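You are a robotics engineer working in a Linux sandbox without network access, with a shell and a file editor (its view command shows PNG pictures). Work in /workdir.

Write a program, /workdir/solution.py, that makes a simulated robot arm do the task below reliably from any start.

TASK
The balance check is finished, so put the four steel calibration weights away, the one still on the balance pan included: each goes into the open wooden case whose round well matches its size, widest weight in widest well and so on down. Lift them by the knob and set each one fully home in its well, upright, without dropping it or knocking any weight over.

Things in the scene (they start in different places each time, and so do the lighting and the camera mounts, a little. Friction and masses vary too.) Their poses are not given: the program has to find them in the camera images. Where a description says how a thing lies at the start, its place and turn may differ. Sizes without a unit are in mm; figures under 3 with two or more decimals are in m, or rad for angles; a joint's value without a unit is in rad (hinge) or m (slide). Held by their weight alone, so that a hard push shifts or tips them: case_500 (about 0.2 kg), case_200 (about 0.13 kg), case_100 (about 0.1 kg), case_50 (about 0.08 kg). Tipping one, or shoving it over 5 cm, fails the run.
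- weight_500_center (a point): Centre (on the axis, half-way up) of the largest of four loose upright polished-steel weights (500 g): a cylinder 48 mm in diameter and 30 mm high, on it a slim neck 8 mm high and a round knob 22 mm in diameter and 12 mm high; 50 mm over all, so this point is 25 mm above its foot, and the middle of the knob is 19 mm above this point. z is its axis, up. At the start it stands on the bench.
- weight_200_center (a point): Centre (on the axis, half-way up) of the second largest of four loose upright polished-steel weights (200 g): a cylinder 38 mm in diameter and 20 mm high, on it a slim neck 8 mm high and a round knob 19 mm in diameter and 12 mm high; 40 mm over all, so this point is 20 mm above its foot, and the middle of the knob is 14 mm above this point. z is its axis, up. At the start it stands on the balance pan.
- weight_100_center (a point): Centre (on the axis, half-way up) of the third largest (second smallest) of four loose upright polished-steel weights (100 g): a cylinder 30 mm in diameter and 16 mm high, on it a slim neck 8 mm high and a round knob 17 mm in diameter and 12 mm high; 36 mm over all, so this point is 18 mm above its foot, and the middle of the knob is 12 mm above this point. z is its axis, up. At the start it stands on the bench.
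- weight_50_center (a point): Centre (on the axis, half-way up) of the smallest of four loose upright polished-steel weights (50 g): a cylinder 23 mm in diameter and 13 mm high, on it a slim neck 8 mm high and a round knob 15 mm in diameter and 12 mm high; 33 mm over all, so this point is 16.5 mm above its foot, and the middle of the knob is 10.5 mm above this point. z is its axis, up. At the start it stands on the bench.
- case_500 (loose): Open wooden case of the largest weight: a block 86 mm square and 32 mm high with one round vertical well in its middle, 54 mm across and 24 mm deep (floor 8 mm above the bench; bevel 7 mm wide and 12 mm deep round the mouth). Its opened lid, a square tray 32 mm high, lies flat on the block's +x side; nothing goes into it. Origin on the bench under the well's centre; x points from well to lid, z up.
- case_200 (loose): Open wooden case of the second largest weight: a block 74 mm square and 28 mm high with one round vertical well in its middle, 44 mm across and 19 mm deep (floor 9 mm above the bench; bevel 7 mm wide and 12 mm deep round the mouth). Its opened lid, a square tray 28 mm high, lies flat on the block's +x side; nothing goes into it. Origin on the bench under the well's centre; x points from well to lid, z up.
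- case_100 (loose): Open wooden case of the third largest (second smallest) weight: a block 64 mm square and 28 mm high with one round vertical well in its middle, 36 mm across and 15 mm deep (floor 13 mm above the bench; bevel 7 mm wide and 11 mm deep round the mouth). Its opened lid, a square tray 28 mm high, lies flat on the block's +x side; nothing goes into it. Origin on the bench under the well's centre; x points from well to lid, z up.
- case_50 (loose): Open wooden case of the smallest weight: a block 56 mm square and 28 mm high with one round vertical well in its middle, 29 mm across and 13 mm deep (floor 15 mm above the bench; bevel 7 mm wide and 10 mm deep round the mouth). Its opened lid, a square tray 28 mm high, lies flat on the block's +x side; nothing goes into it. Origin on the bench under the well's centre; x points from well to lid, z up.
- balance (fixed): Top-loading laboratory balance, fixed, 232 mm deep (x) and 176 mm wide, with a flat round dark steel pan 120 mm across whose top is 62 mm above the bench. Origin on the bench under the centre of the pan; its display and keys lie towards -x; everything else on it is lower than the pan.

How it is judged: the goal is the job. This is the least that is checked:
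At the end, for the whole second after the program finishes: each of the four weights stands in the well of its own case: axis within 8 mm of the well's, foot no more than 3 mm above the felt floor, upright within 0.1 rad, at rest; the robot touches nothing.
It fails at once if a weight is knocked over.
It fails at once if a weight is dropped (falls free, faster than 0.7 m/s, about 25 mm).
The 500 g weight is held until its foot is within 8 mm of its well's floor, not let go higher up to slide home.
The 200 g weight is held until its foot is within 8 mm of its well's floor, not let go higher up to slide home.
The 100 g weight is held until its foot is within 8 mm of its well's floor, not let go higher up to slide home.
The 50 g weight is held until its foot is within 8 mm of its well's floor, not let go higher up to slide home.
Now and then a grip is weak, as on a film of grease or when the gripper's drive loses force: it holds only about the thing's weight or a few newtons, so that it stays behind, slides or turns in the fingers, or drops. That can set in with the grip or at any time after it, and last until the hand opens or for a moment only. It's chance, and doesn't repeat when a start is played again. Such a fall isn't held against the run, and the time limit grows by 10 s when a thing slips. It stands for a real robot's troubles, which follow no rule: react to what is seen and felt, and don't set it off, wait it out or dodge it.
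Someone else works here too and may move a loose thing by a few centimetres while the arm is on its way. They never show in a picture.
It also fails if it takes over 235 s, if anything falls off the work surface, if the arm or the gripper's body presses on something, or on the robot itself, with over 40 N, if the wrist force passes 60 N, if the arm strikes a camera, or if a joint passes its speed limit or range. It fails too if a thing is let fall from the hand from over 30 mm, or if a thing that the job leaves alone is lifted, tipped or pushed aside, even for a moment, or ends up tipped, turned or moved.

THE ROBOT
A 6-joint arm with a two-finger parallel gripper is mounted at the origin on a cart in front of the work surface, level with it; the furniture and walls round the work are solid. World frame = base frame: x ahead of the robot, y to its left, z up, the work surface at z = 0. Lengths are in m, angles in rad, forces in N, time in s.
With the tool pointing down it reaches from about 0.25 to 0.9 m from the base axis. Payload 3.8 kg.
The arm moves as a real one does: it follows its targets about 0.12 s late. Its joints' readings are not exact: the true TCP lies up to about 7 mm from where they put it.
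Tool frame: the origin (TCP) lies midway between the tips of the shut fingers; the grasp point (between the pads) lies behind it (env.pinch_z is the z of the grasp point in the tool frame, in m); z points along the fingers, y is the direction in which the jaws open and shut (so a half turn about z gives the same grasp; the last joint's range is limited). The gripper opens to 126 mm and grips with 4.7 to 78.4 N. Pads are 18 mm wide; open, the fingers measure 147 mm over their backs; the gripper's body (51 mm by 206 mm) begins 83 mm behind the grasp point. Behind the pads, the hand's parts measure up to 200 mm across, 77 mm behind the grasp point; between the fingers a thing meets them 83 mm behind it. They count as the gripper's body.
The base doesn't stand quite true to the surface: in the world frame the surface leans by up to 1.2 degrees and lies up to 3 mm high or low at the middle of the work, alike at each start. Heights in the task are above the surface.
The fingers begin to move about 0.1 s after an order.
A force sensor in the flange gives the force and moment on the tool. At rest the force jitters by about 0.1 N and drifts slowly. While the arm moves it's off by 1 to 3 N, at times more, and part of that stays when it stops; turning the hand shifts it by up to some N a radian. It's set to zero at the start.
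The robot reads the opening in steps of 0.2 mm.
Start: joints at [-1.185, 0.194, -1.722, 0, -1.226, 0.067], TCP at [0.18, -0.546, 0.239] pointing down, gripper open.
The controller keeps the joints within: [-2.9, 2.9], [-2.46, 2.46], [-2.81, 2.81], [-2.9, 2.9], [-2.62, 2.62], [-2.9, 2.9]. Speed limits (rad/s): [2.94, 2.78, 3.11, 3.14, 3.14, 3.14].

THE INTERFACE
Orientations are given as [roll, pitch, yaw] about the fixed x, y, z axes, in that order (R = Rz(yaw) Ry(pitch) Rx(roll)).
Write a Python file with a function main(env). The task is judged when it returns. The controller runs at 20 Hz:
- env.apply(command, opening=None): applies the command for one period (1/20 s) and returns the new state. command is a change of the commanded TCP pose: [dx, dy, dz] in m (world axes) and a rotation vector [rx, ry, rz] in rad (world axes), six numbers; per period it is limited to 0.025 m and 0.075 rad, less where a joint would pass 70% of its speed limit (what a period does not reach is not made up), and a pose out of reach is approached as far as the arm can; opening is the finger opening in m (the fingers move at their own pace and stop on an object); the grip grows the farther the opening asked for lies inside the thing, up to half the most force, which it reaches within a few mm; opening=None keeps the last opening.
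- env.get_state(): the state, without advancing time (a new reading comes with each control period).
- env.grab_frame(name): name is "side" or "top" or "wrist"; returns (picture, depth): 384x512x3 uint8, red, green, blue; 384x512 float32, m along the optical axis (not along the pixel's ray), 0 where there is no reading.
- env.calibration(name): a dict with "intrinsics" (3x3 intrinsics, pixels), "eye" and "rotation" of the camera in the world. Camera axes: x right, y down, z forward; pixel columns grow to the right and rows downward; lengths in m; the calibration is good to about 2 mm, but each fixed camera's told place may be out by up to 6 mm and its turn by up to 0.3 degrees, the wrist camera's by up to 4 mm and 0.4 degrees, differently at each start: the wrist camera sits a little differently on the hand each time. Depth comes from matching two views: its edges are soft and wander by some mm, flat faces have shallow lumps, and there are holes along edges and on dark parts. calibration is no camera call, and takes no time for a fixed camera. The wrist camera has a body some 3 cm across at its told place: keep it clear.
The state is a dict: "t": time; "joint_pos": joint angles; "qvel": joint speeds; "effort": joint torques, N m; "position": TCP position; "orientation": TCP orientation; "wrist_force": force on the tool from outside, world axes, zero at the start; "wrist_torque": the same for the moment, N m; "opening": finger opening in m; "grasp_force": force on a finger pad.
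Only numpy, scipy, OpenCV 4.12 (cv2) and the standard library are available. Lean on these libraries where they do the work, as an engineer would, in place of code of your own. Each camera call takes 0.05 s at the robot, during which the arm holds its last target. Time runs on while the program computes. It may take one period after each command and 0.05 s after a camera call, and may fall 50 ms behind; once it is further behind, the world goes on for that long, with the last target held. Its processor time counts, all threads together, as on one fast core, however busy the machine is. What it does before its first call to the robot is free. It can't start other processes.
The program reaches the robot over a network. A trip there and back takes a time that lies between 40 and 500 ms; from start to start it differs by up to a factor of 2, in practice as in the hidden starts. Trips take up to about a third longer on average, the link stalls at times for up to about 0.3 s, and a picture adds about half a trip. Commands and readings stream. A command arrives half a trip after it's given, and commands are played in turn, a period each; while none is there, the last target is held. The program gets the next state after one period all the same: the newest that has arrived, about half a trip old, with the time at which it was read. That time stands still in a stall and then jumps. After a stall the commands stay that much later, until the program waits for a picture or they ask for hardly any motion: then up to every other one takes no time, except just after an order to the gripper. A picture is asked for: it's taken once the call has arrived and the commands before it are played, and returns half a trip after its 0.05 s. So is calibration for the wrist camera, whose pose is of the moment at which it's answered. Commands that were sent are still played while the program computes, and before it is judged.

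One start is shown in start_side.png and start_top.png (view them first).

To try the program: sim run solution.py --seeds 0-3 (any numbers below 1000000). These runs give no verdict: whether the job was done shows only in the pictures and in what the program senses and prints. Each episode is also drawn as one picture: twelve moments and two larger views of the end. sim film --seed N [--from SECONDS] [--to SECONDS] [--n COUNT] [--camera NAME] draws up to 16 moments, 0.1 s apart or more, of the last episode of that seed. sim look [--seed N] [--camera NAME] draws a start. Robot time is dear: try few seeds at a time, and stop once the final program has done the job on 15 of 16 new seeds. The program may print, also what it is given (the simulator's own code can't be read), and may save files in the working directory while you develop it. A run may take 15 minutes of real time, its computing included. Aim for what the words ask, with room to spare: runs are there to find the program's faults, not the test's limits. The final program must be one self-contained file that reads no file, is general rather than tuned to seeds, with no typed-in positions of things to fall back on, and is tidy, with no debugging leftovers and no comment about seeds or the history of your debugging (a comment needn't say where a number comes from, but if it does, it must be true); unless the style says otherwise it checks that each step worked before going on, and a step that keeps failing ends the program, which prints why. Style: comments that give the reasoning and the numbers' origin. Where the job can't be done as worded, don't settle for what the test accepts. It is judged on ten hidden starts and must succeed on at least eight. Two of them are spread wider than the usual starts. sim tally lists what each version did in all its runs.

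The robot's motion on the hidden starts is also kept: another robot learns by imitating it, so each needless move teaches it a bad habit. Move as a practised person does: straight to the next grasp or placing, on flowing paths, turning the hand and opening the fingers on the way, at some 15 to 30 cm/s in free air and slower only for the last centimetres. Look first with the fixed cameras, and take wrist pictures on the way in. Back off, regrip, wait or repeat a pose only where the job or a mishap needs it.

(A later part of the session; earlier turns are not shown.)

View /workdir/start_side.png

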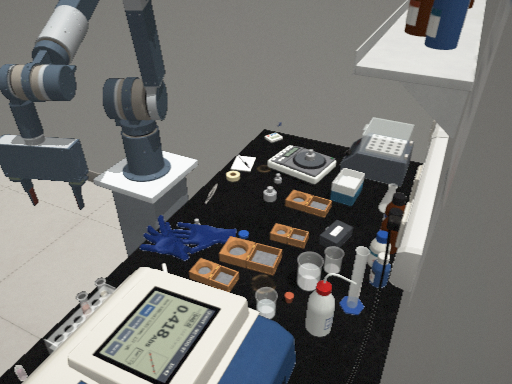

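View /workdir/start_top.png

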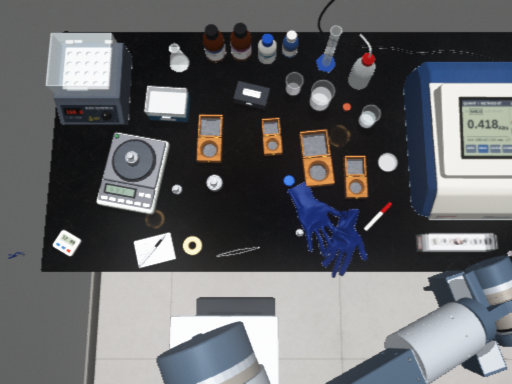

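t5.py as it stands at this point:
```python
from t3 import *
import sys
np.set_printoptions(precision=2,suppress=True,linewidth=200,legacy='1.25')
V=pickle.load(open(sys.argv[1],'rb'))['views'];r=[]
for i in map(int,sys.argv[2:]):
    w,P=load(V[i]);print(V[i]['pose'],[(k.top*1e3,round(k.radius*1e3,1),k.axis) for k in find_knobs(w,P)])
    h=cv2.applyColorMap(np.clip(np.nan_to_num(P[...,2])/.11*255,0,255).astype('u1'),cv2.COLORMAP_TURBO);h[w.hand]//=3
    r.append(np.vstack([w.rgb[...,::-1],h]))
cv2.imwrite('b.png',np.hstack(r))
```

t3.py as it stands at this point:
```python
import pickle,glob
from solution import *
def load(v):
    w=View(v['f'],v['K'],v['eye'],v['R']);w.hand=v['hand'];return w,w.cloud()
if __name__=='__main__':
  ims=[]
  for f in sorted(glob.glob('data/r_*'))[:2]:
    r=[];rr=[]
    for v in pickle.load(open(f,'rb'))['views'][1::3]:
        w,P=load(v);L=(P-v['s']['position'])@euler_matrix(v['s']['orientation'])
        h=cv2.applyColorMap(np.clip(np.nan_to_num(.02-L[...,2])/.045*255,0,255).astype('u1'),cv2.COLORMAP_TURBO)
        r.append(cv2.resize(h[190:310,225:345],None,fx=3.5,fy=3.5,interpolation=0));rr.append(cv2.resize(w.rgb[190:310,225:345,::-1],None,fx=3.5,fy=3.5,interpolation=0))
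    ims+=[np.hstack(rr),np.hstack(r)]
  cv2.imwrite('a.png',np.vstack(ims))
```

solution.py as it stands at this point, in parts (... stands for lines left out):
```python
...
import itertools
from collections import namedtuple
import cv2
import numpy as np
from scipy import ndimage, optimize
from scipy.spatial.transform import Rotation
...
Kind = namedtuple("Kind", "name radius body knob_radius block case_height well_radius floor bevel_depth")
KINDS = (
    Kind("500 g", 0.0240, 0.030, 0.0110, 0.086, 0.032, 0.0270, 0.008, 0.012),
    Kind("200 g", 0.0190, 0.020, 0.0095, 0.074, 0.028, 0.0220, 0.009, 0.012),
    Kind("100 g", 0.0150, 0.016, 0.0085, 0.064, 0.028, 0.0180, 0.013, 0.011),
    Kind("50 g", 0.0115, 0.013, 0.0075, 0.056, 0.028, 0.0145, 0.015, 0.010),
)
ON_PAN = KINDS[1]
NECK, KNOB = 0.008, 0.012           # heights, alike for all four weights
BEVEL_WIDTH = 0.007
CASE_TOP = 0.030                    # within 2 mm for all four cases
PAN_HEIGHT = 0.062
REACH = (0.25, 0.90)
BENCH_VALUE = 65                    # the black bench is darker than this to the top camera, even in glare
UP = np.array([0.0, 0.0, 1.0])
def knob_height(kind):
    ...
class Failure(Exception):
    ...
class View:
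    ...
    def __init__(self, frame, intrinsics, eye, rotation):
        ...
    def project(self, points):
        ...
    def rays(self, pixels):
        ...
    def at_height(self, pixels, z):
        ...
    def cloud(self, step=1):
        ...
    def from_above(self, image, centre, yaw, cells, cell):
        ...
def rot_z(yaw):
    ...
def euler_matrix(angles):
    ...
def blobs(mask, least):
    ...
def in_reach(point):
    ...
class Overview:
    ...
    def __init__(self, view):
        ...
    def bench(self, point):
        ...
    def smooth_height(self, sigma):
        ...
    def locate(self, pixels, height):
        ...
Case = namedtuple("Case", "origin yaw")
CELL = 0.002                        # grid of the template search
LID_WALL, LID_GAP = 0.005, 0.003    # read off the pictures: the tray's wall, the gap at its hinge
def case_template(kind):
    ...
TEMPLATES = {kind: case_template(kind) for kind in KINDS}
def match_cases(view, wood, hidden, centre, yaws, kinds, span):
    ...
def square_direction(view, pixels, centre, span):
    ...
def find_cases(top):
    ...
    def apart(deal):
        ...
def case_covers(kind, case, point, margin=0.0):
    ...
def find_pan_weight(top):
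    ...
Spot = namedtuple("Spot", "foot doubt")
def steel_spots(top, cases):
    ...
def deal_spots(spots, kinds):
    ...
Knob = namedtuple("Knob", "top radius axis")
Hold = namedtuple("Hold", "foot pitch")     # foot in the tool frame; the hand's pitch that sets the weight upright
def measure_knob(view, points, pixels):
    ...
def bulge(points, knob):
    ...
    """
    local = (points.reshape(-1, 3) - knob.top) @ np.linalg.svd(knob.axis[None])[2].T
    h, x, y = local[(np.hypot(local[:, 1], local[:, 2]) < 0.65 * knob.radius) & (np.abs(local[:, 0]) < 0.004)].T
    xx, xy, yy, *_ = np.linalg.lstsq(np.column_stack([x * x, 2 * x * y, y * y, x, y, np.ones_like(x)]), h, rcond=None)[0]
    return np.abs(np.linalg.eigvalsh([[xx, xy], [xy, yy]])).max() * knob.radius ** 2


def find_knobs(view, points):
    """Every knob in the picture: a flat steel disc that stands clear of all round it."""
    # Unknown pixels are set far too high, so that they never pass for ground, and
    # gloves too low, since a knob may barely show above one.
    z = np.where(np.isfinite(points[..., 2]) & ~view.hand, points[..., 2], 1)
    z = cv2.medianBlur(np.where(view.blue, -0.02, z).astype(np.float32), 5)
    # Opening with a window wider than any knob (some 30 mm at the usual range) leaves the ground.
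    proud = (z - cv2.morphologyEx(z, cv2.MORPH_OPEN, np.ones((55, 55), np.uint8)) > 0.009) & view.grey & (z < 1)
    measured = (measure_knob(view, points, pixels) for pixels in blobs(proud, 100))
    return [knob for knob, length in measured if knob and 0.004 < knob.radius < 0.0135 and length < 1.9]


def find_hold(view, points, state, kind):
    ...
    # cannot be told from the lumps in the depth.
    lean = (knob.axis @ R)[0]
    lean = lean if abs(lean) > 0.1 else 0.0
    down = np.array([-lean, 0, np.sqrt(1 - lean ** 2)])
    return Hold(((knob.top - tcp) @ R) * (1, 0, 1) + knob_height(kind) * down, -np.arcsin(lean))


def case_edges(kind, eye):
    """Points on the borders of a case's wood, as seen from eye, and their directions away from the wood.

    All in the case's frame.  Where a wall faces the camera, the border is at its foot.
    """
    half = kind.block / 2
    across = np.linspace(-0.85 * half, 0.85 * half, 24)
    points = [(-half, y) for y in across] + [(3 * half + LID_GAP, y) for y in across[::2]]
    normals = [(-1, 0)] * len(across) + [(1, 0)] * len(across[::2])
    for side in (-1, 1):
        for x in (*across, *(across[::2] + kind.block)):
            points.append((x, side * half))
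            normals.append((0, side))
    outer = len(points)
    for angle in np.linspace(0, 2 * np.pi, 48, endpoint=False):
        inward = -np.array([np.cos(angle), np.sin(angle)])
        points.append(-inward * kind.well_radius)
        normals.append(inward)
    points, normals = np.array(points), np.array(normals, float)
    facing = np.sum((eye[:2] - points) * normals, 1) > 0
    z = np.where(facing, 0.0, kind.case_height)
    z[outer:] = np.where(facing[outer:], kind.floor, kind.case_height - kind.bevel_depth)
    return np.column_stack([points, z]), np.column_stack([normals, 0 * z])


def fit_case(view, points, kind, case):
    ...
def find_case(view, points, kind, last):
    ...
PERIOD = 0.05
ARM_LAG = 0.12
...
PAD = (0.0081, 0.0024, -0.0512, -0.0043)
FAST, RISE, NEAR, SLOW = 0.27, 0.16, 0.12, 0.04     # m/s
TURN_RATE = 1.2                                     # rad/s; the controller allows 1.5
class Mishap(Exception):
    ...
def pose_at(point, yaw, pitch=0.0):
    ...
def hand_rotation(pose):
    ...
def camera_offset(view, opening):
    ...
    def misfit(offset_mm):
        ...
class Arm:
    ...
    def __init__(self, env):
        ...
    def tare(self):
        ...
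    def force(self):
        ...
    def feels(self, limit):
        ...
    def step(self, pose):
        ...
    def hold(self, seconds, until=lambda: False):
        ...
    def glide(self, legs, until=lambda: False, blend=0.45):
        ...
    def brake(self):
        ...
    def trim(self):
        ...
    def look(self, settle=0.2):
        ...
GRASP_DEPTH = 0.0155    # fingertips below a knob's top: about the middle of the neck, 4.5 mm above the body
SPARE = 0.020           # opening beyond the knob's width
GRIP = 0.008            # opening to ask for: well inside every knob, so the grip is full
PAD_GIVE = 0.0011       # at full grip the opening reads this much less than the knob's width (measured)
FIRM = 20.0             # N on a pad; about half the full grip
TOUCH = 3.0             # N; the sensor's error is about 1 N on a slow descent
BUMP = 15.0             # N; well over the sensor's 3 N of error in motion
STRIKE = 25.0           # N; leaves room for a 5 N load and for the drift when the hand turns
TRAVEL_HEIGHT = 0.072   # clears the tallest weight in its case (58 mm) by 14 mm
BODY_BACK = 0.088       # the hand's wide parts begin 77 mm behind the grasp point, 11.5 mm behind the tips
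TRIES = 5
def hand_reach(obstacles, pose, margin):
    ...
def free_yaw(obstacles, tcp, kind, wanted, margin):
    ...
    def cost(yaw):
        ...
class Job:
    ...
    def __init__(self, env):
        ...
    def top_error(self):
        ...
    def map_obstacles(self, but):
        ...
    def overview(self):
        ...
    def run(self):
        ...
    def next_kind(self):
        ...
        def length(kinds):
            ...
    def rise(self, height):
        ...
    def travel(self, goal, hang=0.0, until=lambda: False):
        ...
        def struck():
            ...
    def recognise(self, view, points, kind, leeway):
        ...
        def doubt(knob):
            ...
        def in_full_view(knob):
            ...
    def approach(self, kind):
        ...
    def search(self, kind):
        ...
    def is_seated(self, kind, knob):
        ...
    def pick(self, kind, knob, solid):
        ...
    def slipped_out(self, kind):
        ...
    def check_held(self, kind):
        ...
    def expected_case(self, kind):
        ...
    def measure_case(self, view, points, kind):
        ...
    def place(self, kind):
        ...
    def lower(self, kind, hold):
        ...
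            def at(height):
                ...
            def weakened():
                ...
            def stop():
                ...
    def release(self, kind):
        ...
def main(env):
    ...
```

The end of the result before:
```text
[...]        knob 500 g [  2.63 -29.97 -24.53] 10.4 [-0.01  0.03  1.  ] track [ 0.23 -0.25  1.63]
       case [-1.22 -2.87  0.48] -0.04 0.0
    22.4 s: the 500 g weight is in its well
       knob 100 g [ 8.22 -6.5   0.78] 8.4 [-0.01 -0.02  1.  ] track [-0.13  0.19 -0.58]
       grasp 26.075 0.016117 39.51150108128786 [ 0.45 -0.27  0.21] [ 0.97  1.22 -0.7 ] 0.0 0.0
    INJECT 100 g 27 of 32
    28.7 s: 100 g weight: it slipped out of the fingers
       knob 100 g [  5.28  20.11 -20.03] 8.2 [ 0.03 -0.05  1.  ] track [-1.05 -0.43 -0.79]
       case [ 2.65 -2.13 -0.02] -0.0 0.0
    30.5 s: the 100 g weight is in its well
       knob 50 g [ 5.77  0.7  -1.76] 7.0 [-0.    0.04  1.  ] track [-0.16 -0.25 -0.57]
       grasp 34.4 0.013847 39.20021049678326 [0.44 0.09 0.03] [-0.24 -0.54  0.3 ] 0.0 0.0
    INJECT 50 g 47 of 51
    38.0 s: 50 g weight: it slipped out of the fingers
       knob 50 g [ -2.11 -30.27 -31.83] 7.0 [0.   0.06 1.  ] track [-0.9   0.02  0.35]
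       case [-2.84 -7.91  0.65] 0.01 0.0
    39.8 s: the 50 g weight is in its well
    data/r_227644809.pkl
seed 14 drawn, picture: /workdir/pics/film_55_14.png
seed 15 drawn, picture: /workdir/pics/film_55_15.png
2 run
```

```bash
cd /workdir; python3 t5.py data/r_227617813.pkl 1 2 3
```

View /workdir/b.png

```text
[ 0.61 -0.35  0.1   0.    0.  ] [(array([ 649.03, -495.18,   16.62]), 4.1, array([0.12, 0.11, 0.99])), (array([ 624.43, -342.05,   50.51]), 12.7, array([0.06, 0.03, 1.  ]))]
[ 0.57 -0.34  0.1   0.    0.  ] [(array([ 615.71, -343.37,   47.88]), 12.1, array([-0.06,  0.04,  1.  ]))]
[ 0.57 -0.34  0.19  0.    0.  ] [(array([ 618.86, -345.01,   49.85]), 12.4, array([ 0.07, -0.05,  1.  ])), (array([ 442.98, -328.14,   10.76]), 11.3, array([ 0.06, -0.19,  0.98]))]
```

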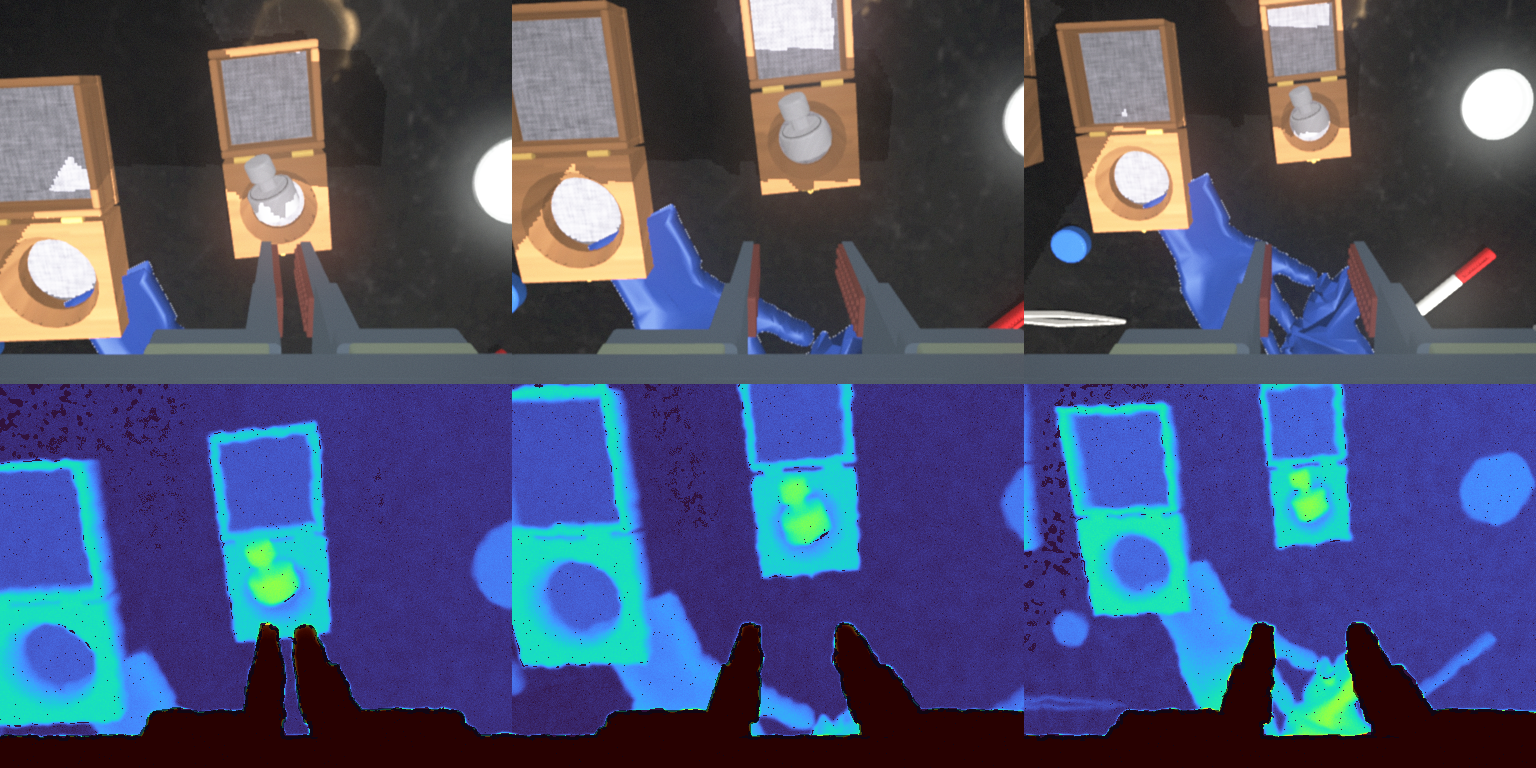

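```bash
cd /workdir; cat > inj3.txt <<'E'

_pick=Job.pick;_n=[0]
def _pk(self,kind,knob,solid):
    _n[0]+=1
    if _n[0]>4:return _pick(self,kind,knob,solid)
    a=[.3,-.3,.18,-.2][_n[0]-1];print('INJECT lean',a);self.fallen.add(kind)
    ax=np.array([np.sin(a),0,np.cos(a)]);c=knob.top-.006*UP
    r=_pick(self,kind,Knob(c+.004*ax,knob.radius,ax),solid);self.fallen.discard(kind);return r
Job.pick=_pk
E
cat > inj4.txt <<'E'

_low=Job.lower;_done=set()
def _lw(self,kind,hold):
    if kind in _done:return _low(self,kind,hold)
    _done.add(kind);arm=self.arm;print('INJECT let go on the bevel')
    p=self.cases[kind].origin+UP*(kind.case_height+.001)-hand_rotation(arm.pose)@hold.foot+rot_z(len(_done)*1.4)@[.0115,0,0]
    arm.glide([(pose_at(p,arm.pose[3]),.06)]);arm.hold(.3);arm.opening=.06;arm.hold(.7)
    return True
Job.lower=_lw
E
cat solution.py rec.txt inj3.txt > devinj.py; sim run devinj.py --seeds 16 | grep -v "fit";cat solution.py rec.txt inj4.txt > devinj.py; sim run devinj.py --seeds 17 | grep -v "fit"
```

```text
seed 16: ran (48.27 s, 0.07 s of it while the program computed)
  peaks (forces smoothed over 0.04 s; joint_speed as a share of its limit): {'wrist_N': 30.48, 'joint_speed': 0.39}; upsets: ['weight_500 was moved 20 mm at 5.6 s']
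  printed:
       knob 50 g [9.35 3.5  0.1 ] 7.4 [0.06 0.05 1.  ] track [0. 0. 0.]
    INJECT lean 0.3
       grasp 6.3917 0.013847 39.221195206046104 [0.77 1.02 0.35] [-0.55  0.3  -1.5 ] 0.0 0.3
       foot [-2.72  0.   -2.1 ] -0.11999105344747603 39.19957481324673
       case [4.   4.36 1.2 ] -0.01 0.0
       touch True False 11.5 [-0.26 -0.01  2.41] [ 0.   0.  -0.5] [-3.02  0.21 14.73]
       seated [(array([ 3.01, -0.05, -0.61]), 7.0, array([0.02, 0.01, 1.  ]))]
    12.4 s: the 50 g weight is in its well
       knob 200 g [8.11 8.95 3.5 ] 9.1 [0.01 0.   1.  ] track [ 0.09 -0.1  -0.01]
    INJECT lean -0.3
       grasp 17.1583 0.017932999999999998 39.209308102726936 [ 0.03  0.86 -0.15] [0.47 0.35 2.64] 0.0 -0.3
       foot [-10.41   0.    -3.66] -0.2866897094062693 39.200022518634796
       case [ 0.61 -5.18 -0.98] 0.01 0.0
       touch True False 23.125 [ 0.03 -0.33  0.09] [ 0.   0.  -0.5] [-0.96  1.11 12.98]
       seated [(array([-0.01, -0.33, -0.66]), 8.7, array([0.01, 0.  , 1.  ]))]
    24.1 s: the 200 g weight is in its well
       knob 500 g [26.84  4.09  0.44] 10.6 [-0.02 -0.01  1.  ] track [-0.02 -0.61 -0.06]
    INJECT lean 0.18
       grasp 28.9917 0.021110999999999998 39.20785188674927 [ 0.31 -0.09  0.25] [-0.59  0.07 -1.59] 0.0 0.18
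       foot [ 6.17  0.   -3.29] 0.11415623997959504 39.199797101318836
       case [ 2.16  0.5  -0.09] -0.0 0.0
       touch True False 34.1 [-0.01 -0.2   0.1 ] [ 0.   0.  -0.5] [-1.79  0.8  12.79]
       seated [(array([ 76.09,  97.56, -10.79]), 7.0, array([0.03, 0.03, 1.  ])), (array([-0.56, -0.18, -0.31]), 10.5, array([0.03, 0.  , 1.  ]))]
    35.0 s: the 500 g weight is in its well
       knob 100 g [8.08 7.76 0.36] 8.2 [-0.01  0.04  1.  ] track [ 0.04 -0.26 -0.06]
    INJECT lean -0.2
       grasp 39.3083 0.015889999999999998 40.68623823086824 [-1.97 -0.18 -0.95] [-0.5   1.08  2.64] 0.0 -0.19999999999999998
       foot [-1.87  0.   -3.5 ] -0.18807168129811971 23.542567283386735
       case [-2.75 -7.47 -0.85] 0.01 0.0
       touch True False 44.7667 [ 0.07 -0.01  0.05] [-0.   0.  -0.5] [-0.97  0.95  8.25]
       seated [(array([ 75.92, 113.73,  -0.95]), 9.3, array([ 0.02, -0.04,  1.  ])), (array([ 0.18, -0.34,  0.41]), 8.4, array([0.04, 0.03, 1.  ]))]
    45.7 s: the 100 g weight is in its well
    data/r_227727617.pkl
seed 16 drawn, picture: /workdir/pics/film_56_16.png
1 run
seed 17: ran (30.91 s, 0.06 s of it while the program computed)
  peaks (forces smoothed over 0.04 s; joint_speed as a share of its limit): {'wrist_N': 6.37, 'joint_speed': 0.21}
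  printed:
       knob 500 g [ 9.79 -3.48 -0.42] 10.9 [-0.    0.04  1.  ] track [0. 0. 0.]
       grasp 6.6167 0.021110999999999998 39.401149079203606 [0.88 0.36 0.35] [ 0.44  3.3  -3.15] 0.0 0.0
       foot [-0.36  0.    0.09] -0.0 39.19968210160732
       case [4.54 2.97 0.02] 0.01 0.0
    INJECT let go on the bevel
       seated [(array([-1.93,  7.85,  0.22]), 10.9, array([0.03, 0.01, 1.  ])), (array([-54.2 , 148.92, -22.89]), 7.9, array([ 0.06, -0.06,  1.  ]))]
    12.3 s: 500 g weight: it is not seen to stand right in its well
       knob 100 g [11.15  2.92 -0.64] 8.2 [-0.04 -0.03  1.  ] track [-0.01  0.24  0.19]
       grasp 16.35 0.015889999999999998 39.2008138820529 [0.42 0.22 0.18] [0.36 0.92 0.28] 0.0 0.0
       foot [-0.3   0.   -0.12] -0.0 39.199913665652275
       case [ 0.06 -3.72  0.47] -0.02 0.0
    INJECT let go on the bevel
       seated [(array([ 5.37,  1.81, -5.09]), 12.3, array([0.01, 0.04, 1.  ]))]
    22.9 s: 100 g weight: it is not seen to stand right in its well
    Stopped: the 100 g weight is nowhere to be seen standing
    data/r_227758425.pkl
seed 17 drawn, picture: /workdir/pics/film_57_17.png
1 run
```

```bash
cd /workdir; python3 t5.py data/r_227758425.pkl 5 6; cat > t10.py <<'E'
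from t3 import *
r=[];rr=[]
for v in pickle.load(open('data/r_227727617.pkl','rb'))['views'][1::3]:
        w,P=load(v);L=(P-v['s']['position'])@euler_matrix(v['s']['orientation'])
        h=cv2.applyColorMap(np.clip(np.nan_to_num(.012-L[...,2])/.035*255,0,255).astype('u1'),cv2.COLORMAP_TURBO)
        r.append(cv2.resize(h[190:310,225:345],None,fx=3.2,fy=3.2,interpolation=0));rr.append(cv2.resize(w.rgb[190:310,225:345,::-1],None,fx=3.2,fy=3.2,interpolation=0))
        m=(abs(L[...,1])<.003)&(L[...,2]<.01)&(L[...,2]>-.03);x,z=L[m][:,0],L[m][:,2]
        print([(a,round(np.median(z[abs(x*1e3-a)<.5])*-1e3,1).item()) for a in range(-12,13) if (abs(x*1e3-a)<.5).sum()>2])
a=np.vstack([np.hstack(rr),np.hstack(r)]);b=cv2.imread('b.png');cv2.imwrite('a.png',np.hstack([a,b[:,:512]]))
E
python3 t10.py
```

View /workdir/a.png

```text
[ 0.5  -0.3   0.05  0.    0.  ] [(array([ 516.51, -302.46,   48.06]), 12.3, array([0.01, 0.04, 1.  ]))]
[ 0.49 -0.3   0.1   0.    0.  ] [(array([ 516.06, -303.07,   48.09]), 12.4, array([-0.02,  0.03,  1.  ]))]
[(-11, 7.8), (-10, 9.1), (-9, 11.1), (-8, 12.7), (-7, 13.8), (-6, 14.8), (-5, 15.6), (-4, 15.6), (-3, 16.2), (-2, 16.7), (-1, 16.9), (0, 16.9), (1, 17.5), (2, 17.8), (3, 17.6), (4, 17.0), (5, 15.4), (6, 10.4), (7, 7.2), (8, -0.1), (9, -0.5), (10, -0.1), (11, -0.1), (12, -0.0)]
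[(-12, 12.2), (-11, 13.1), (-10, 14.6), (-9, 15.9), (-8, 17.2), (-7, 18.4), (-6, 19.0), (-5, 19.1), (-4, 19.1), (-3, 18.9), (-2, 18.5), (-1, 18.0), (0, 17.8), (1, 17.4), (2, 17.2), (3, 16.9), (4, 15.4), (5, 0.4), (6, 14.7), (7, 12.3), (8, 11.9), (9, -4.4), (10, -6.1), (11, -7.2), (12, -6.5)]
[(-11, 13.6), (-10, 14.7), (-9, 15.8), (-8, 16.6), (-7, 16.9), (-6, 17.2), (-5, 17.3), (-4, 17.5), (-3, 17.9), (-2, 17.9), (-1, 18.3), (0, 18.5), (1, 18.7), (2, 18.9), (3, 18.9), (4, 18.9), (5, 19.0), (6, 19.4), (7, 19.4), (8, 19.2), (9, 16.5), (10, 13.0), (11, 11.5), (12, 0.3)]
[(-8, 10.4), (-7, 11.9), (-4, 15.9), (-3, 17.7), (-2, 18.8), (-1, 19.6), (0, 19.4), (1, 19.1), (2, 18.9), (3, 18.6), (4, 18.5), (5, 18.5), (6, 18.2), (7, 17.9), (8, 16.9), (9, 3.2), (10, 7.6), (11, 13.2), (12, 13.0)]
```

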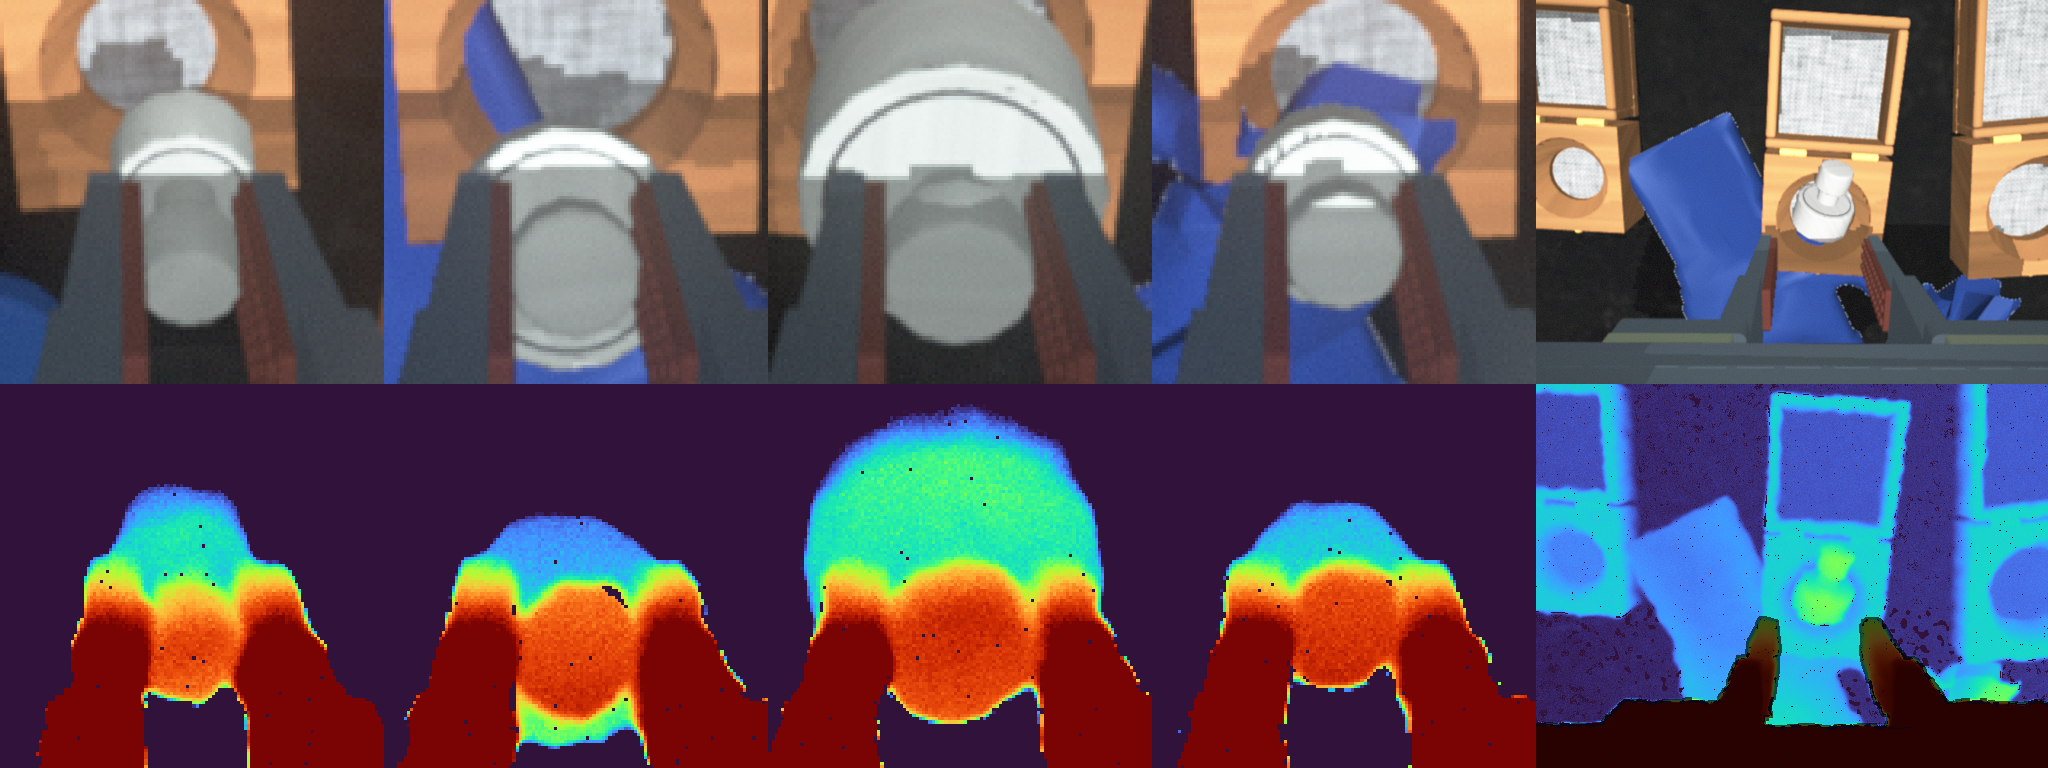

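```bash
cd /workdir; cp solution.py v_before_fit.py; python3 - <<'E'
s=open('solution.py').read()
def rep(a,b):
    global s
    assert s.count(a)==1,(a,s.count(a));s=s.replace(a,b)
i=s.index("def find_knobs");j=s.index("def case_edges")
s=s[:i]+'''def steel_patches(view, points):
    """Pixels of each grey thing that is no wider than a knob or a toppled weight and stands clear of all round it."""
    # Unknown pixels are set far too high, so that they never pass for ground, and
    # gloves too low, since a knob may barely show above one.
    z = np.where(np.isfinite(points[..., 2]) & ~view.hand, points[..., 2], 1)
    z = cv2.medianBlur(np.where(view.blue, -0.02, z).astype(np.float32), 5)
    # Opening with this window (some 33 mm at the usual range) leaves the ground.
    proud = z - cv2.morphologyEx(z, cv2.MORPH_OPEN, np.ones((55, 55), np.uint8)) > 0.009
    return blobs(proud & view.grey & (z < 1), 100)


def find_knobs(view, points):
    """Every knob in the picture that faces roughly up."""
    measured = (measure_knob(view, points, pixels) for pixels in steel_patches(view, points))
    return [knob for knob, length in measured if knob and 0.004 < knob.radius < 0.0135 and length < 1.9]


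def fit_weight(cloud, kind, unpack, starts):
    """Fit a weight's shape to points; unpack turns the unknowns into (knob's top, axis).

    Returns the best unknowns from all the starts, and the share of points within 1.5 mm of the shape.
    """
    cloud = cloud[::max(len(cloud) // 250, 1)]
    radius = np.array([kind.knob_radius, kind.knob_radius / 2, kind.radius])
    length = np.array([KNOB, NECK, kind.body])
    middle = np.cumsum(length) - length / 2

    def distance_mm(unknowns):
        top, axis = unpack(unknowns)
        down = (top - cloud) @ axis
        out = np.linalg.norm(cloud - top + down[:, None] * axis, axis=1)[:, None] - radius
        along = np.abs(down[:, None] - middle) - length / 2
        outside = np.hypot(np.maximum(out, 0), np.maximum(along, 0))
        return 1000 * (outside + np.minimum(np.maximum(out, along), 0)).min(1)

    best = min((optimize.least_squares(distance_mm, start, loss="cauchy", f_scale=0.7, x_scale="jac",
                                       ftol=1e-3, max_nfev=25) for start in starts), key=lambda fit: fit.cost)
    return best.x, np.mean(np.abs(best.fun) < 1.5)


def find_tipped(view, points, kind, near):
    """The knob of a weight that leans far over or lies on its side within 12 cm of near; or None."""
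    def unpack(unknowns):
        lean, heading = unknowns[3:]
        axis = np.array([np.sin(lean) * np.cos(heading), np.sin(lean) * np.sin(heading), np.cos(lean)])
        return unknowns[:3] + axis * knob_height(kind) / 2, axis

    def shows_steel(point, radius):
        col, row = np.clip(np.round(view.project(point)).astype(int), 0, np.array(view.depth.shape[::-1]) - 1)
        return not view.hand[row, col] and np.linalg.norm(points[row, col] - point) < radius + 0.006

    found = []
    for pixels in steel_patches(view, points):
        cloud = points[pixels[:, 1], pixels[:, 0]]
        cloud = cloud[np.isfinite(cloud[:, 2])]
        middle = cloud.mean(0)
        if np.linalg.norm(middle[:2] - near[:2]) > 0.12 or np.ptp(cloud, axis=0).max() > 0.07:
            continue
        # Knob and body may be separate patches, and the lower parts in neither.
        around = points[view.grey & ~view.hand & (np.linalg.norm(points - middle, axis=2) < knob_height(kind) * 0.8)]
        around = around[around[:, 2] > max(cloud[:, 2].max() - 1.4 * kind.radius, cloud[:, 2].min() - 0.004)]
        if len(around) < 150:
            continue
        centre = around.mean(0) - UP * 0.6 * kind.radius
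        unknowns, share = fit_weight(around, kind, unpack, [(*centre, 1.2, h) for h in np.arange(6) * np.pi / 3])
        top, axis = unpack(unknowns)
        print('   tipped', len(around), share, top * 1e3, axis)  # DBG
        if (share > 0.75 and -0.35 < axis[2] < np.cos(0.15) and shows_steel(top - axis * KNOB / 2, kind.knob_radius)
                and shows_steel(top - axis * (KNOB + NECK + kind.body / 2), kind.radius)):
            found.append((share, Knob(top, kind.knob_radius, axis)))
    return max(found, key=lambda item: item[0], default=(0, None))[1]


def find_hold(view, points, state, kind, expected):
    """How the weight sits in the fingers, from the strip of it that shows between the pads; or None."""
    local = (points - state["position"]) @ euler_matrix(state["orientation"])
    x, y, z = np.moveaxis(local, -1, 0)
    strip = local[view.grey & (np.abs(y) < 0.6 * kind.knob_radius) & (np.abs(x) < 0.05) & (z > -0.035) & (z < 0.022)]
    if len(strip) < 100:
        return None

    def unpack(unknowns):
        # The pads centre the knob, and let it turn only about y.
        x, z, pitch = unknowns
        axis = np.array([-np.sin(pitch), 0, -np.cos(pitch)])
        return np.array([x, 0, z]) + axis * KNOB / 2, axis

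    upper = np.percentile(strip[:, 2], 10) + KNOB / 2
    unknowns, share = fit_weight(strip, kind, unpack, [(0, upper, expected.pitch + turn) for turn in (-0.25, 0.25)])
    top, axis = unpack(unknowns)
    print('   hold', unknowns * (1e3, 1e3, 1), share)  # DBG
    # A lean under 0.07 rad is not worth turning the hand for.
    return Hold(top - axis * knob_height(kind), unknowns[2] * (abs(unknowns[2]) > 0.07)) if share > 0.5 else None


'''+s[j:]
open('solution.py','w').write(s)
E
cat > t11.py <<'E'
from t3 import *
import time,v_before_fit as old
np.set_printoptions(precision=2,suppress=True,linewidth=200,legacy='1.25')
fs=sorted(glob.glob('data/r_*'))
for f in fs[2:6]+['data/r_227727617.pkl']:
  for v in pickle.load(open(f,'rb'))['views']:
    s=v['s']
    if s['grasp_force']<3:continue
    k=min(KINDS,key=lambda k:abs(2*k.knob_radius-.0011-s['opening']));w,P=load(v);t=time.time()
    h=find_hold(w,P,s,k,Hold(0,0));t=time.time()-t;o=old.find_hold(w,P,s,k);print(k.name,(h.foot-o.foot)*1e3,round(t,3))
for f,i,k,near in [('227758425',6,2,(.51,-.3)),('227617813',2,2,(.6,-.34)),('227617813',3,2,(.6,-.34)),('227194077',10,2,(.52,-.17)),('227194077',10,1,(.5,-.32)),('227194077',11,1,(.5,-.25)),('227194077',14,1,(.5,-.32)),('227168269',4,3,(.47,.08)),('227168269',5,3,(.47,.08)),('227168269',1,2,(.63,-.16))]:
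    w,P=load(pickle.load(open('data/r_%s.pkl'%f,'rb'))['views'][i]);t=time.time();print(f,i,KINDS[k].name,find_tipped(w,P,KINDS[k],np.array(near)),round(time.time()-t,2))
E
python3 t11.py
```

```text
   hold [-2.34 -9.8   0.  ] 0.9247311827956989
100 g [-0.95  0.   -0.21] 0.011
   hold [-2.2  -9.4   0.01] 0.9173228346456693
500 g [-0.19  0.   -0.09] 0.01
   hold [-2.79 -9.52  0.  ] 0.86328125
50 g [-0.95  0.   -0.23] 0.01
   hold [ -0.59 -10.09   0.  ] 0.9305019305019305
200 g [-0.92  0.   -0.14] 0.01
   hold [-3.72 -9.18  0.02] 0.9252669039145908
100 g [-0.91  0.    0.02] 0.01
   hold [-2.93 -9.7   0.01] 0.9283018867924528
50 g [-1.46  0.    0.07] 0.009
   hold [ -0.09 -12.51   0.01] 0.9343065693430657
500 g [-0.8   0.    0.08] 0.008
   hold [ -1.37 -10.19   0.01] 0.9338235294117647
200 g [-1.07  0.    0.04] 0.009
   hold [-2.37 -9.73 -0.02] 0.8805970149253731
50 g [-1.67  0.   -0.17] 0.011
   hold [-2.83 -9.02  0.03] 0.9538461538461539
200 g [-0.24  0.   -0.12] 0.01
   hold [-3.02 -9.29  0.02] 0.9125874125874126
100 g [-0.68  0.   -0.19] 0.011
   hold [-1.67 -1.45  0.01] 0.859375
500 g [-0.58  0.   -0.19] 0.01
   hold [-2.48 -9.47  0.  ] 0.9215686274509803
500 g [-0.82  0.   -0.13] 0.012
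   hold [-0.81 -9.74  0.02] 0.9257950530035336
100 g [-0.65  0.   -0.11] 0.009
   hold [ -3.61 -15.9   -0.04] 0.5961538461538461
500 g [-5.7   0.   -0.47] 0.01
   hold [-1.01 -9.74 -0.01] 0.8981818181818182
50 g [-1.29  0.   -0.1 ] 0.01
   hold [  0.43 -10.64   0.01] 0.9356060606060606
200 g [-0.79  0.   -0.2 ] 0.009
   hold [ -1.11 -10.42   0.29] 0.9073359073359073
50 g [9.45 0.   0.01] 0.009
   hold [ -1.67 -12.05  -0.3 ] 0.859375
200 g [-1.18  0.   -0.37] 0.011
   hold [ -0.66 -12.13   0.18] 0.9365079365079365
500 g [ 1.11  0.   -0.06] 0.01
   hold [  2.48 -12.83  -0.18] 0.9277566539923955
100 g [-0.94  0.   -0.3 ] 0.01
   tipped 2496 0.920863309352518 [ 540.04 -308.78   42.46] [ 0.93 -0.2   0.32]
   tipped 932 0.45980707395498394 [ 448.53 -324.47   13.08] [0.71 0.33 0.62]
   tipped 704 0.4971590909090909 [ 382.72 -324.61   13.95] [-0.37 -0.8   0.48]
   tipped 527 0.5643939393939394 [ 384.01 -282.2    21.84] [-0.3   0.64  0.71]
227758425 6 100 g Knob(top=array([ 0.54, -0.31,  0.04]), radius=0.0085, axis=array([ 0.93, -0.2 ,  0.32])) 0.22
   tipped 2367 0.9201520912547528 [ 638.68 -334.32   41.5 ] [0.87 0.38 0.31]
227617813 2 100 g Knob(top=array([ 0.64, -0.33,  0.04]), radius=0.0085, axis=array([0.87, 0.38, 0.31])) 0.05
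   tipped 1345 0.8773234200743495 [ 641.7  -334.86   43.1 ] [0.89 0.35 0.27]
227617813 3 100 g Knob(top=array([ 0.64, -0.33,  0.04]), radius=0.0085, axis=array([0.89, 0.35, 0.27])) 0.06
   tipped 1987 0.9647887323943662 [ 511.17 -152.84    9.59] [-0.67  0.68 -0.3 ]
227194077 10 100 g Knob(top=array([ 0.51, -0.15,  0.01]), radius=0.0085, axis=array([-0.67,  0.68, -0.3 ])) 0.05
   tipped 2880 0.9427480916030534 [ 483.64 -296.7    21.54] [-0.13  0.99 -0.01]
   tipped 332 0.572289156626506 [ 450.46 -363.41   16.44] [ 0.51 -0.84  0.19]
227194077 10 200 g Knob(top=array([ 0.48, -0.3 ,  0.02]), radius=0.0095, axis=array([-0.13,  0.99, -0.01])) 0.12
   tipped 1257 0.6865079365079365 [ 511.68 -149.47    8.25] [-0.64  0.74 -0.2 ]
   tipped 1612 0.8513011152416357 [ 483.6  -298.01   21.8 ] [-0.19  0.98 -0.02]
   tipped 1119 0.44285714285714284 [ 425.53 -342.25   13.79] [-0.9   0.08  0.44]
   tipped 403 0.6004962779156328 [ 391.8  -324.18   16.95] [-0.74  0.05  0.67]
227194077 11 200 g Knob(top=array([ 0.48, -0.3 ,  0.02]), radius=0.0095, axis=array([-0.19,  0.98, -0.02])) 0.23
   tipped 2657 0.9360902255639098 [ 482.47 -297.59   22.54] [-0.18  0.98  0.01]
   tipped 317 0.6656151419558359 [ 463.35 -394.17   31.71] [-0.4   0.83  0.39]
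   tipped 1783 0.7490196078431373 [ 432.99 -333.81   23.94] [0.   0.01 1.  ]
   tipped 1144 0.4230769230769231 [ 401.65 -331.84    9.15] [ 0.43 -0.8   0.41]
227194077 14 200 g Knob(top=array([ 0.48, -0.3 ,  0.02]), radius=0.0095, axis=array([-0.18,  0.98,  0.01])) 0.22
   tipped 1342 0.7434944237918215 [483.35  85.41  21.76] [ 0.82 -0.15  0.55]
   tipped 1754 0.4860557768924303 [479.25 184.7   32.5 ] [ 0.8  -0.6  -0.02]
   tipped 840 0.6571428571428571 [369.16  95.4   15.52] [0.71 0.67 0.23]
227168269 4 50 g None 0.16
   tipped 842 0.9430604982206405 [456.54  96.62  10.45] [-0.9   0.39 -0.18]
227168269 5 50 g Knob(top=array([0.46, 0.1 , 0.01]), radius=0.0075, axis=array([-0.9 ,  0.39, -0.18])) 0.06
   tipped 2680 0.6380597014925373 [569.34 -92.07  53.24] [ 0.05 -0.03  1.  ]
   tipped 1452 0.7594501718213058 [565.92 -80.13  53.22] [0.01 0.05 1.  ]
227168269 1 100 g None 0.13
```

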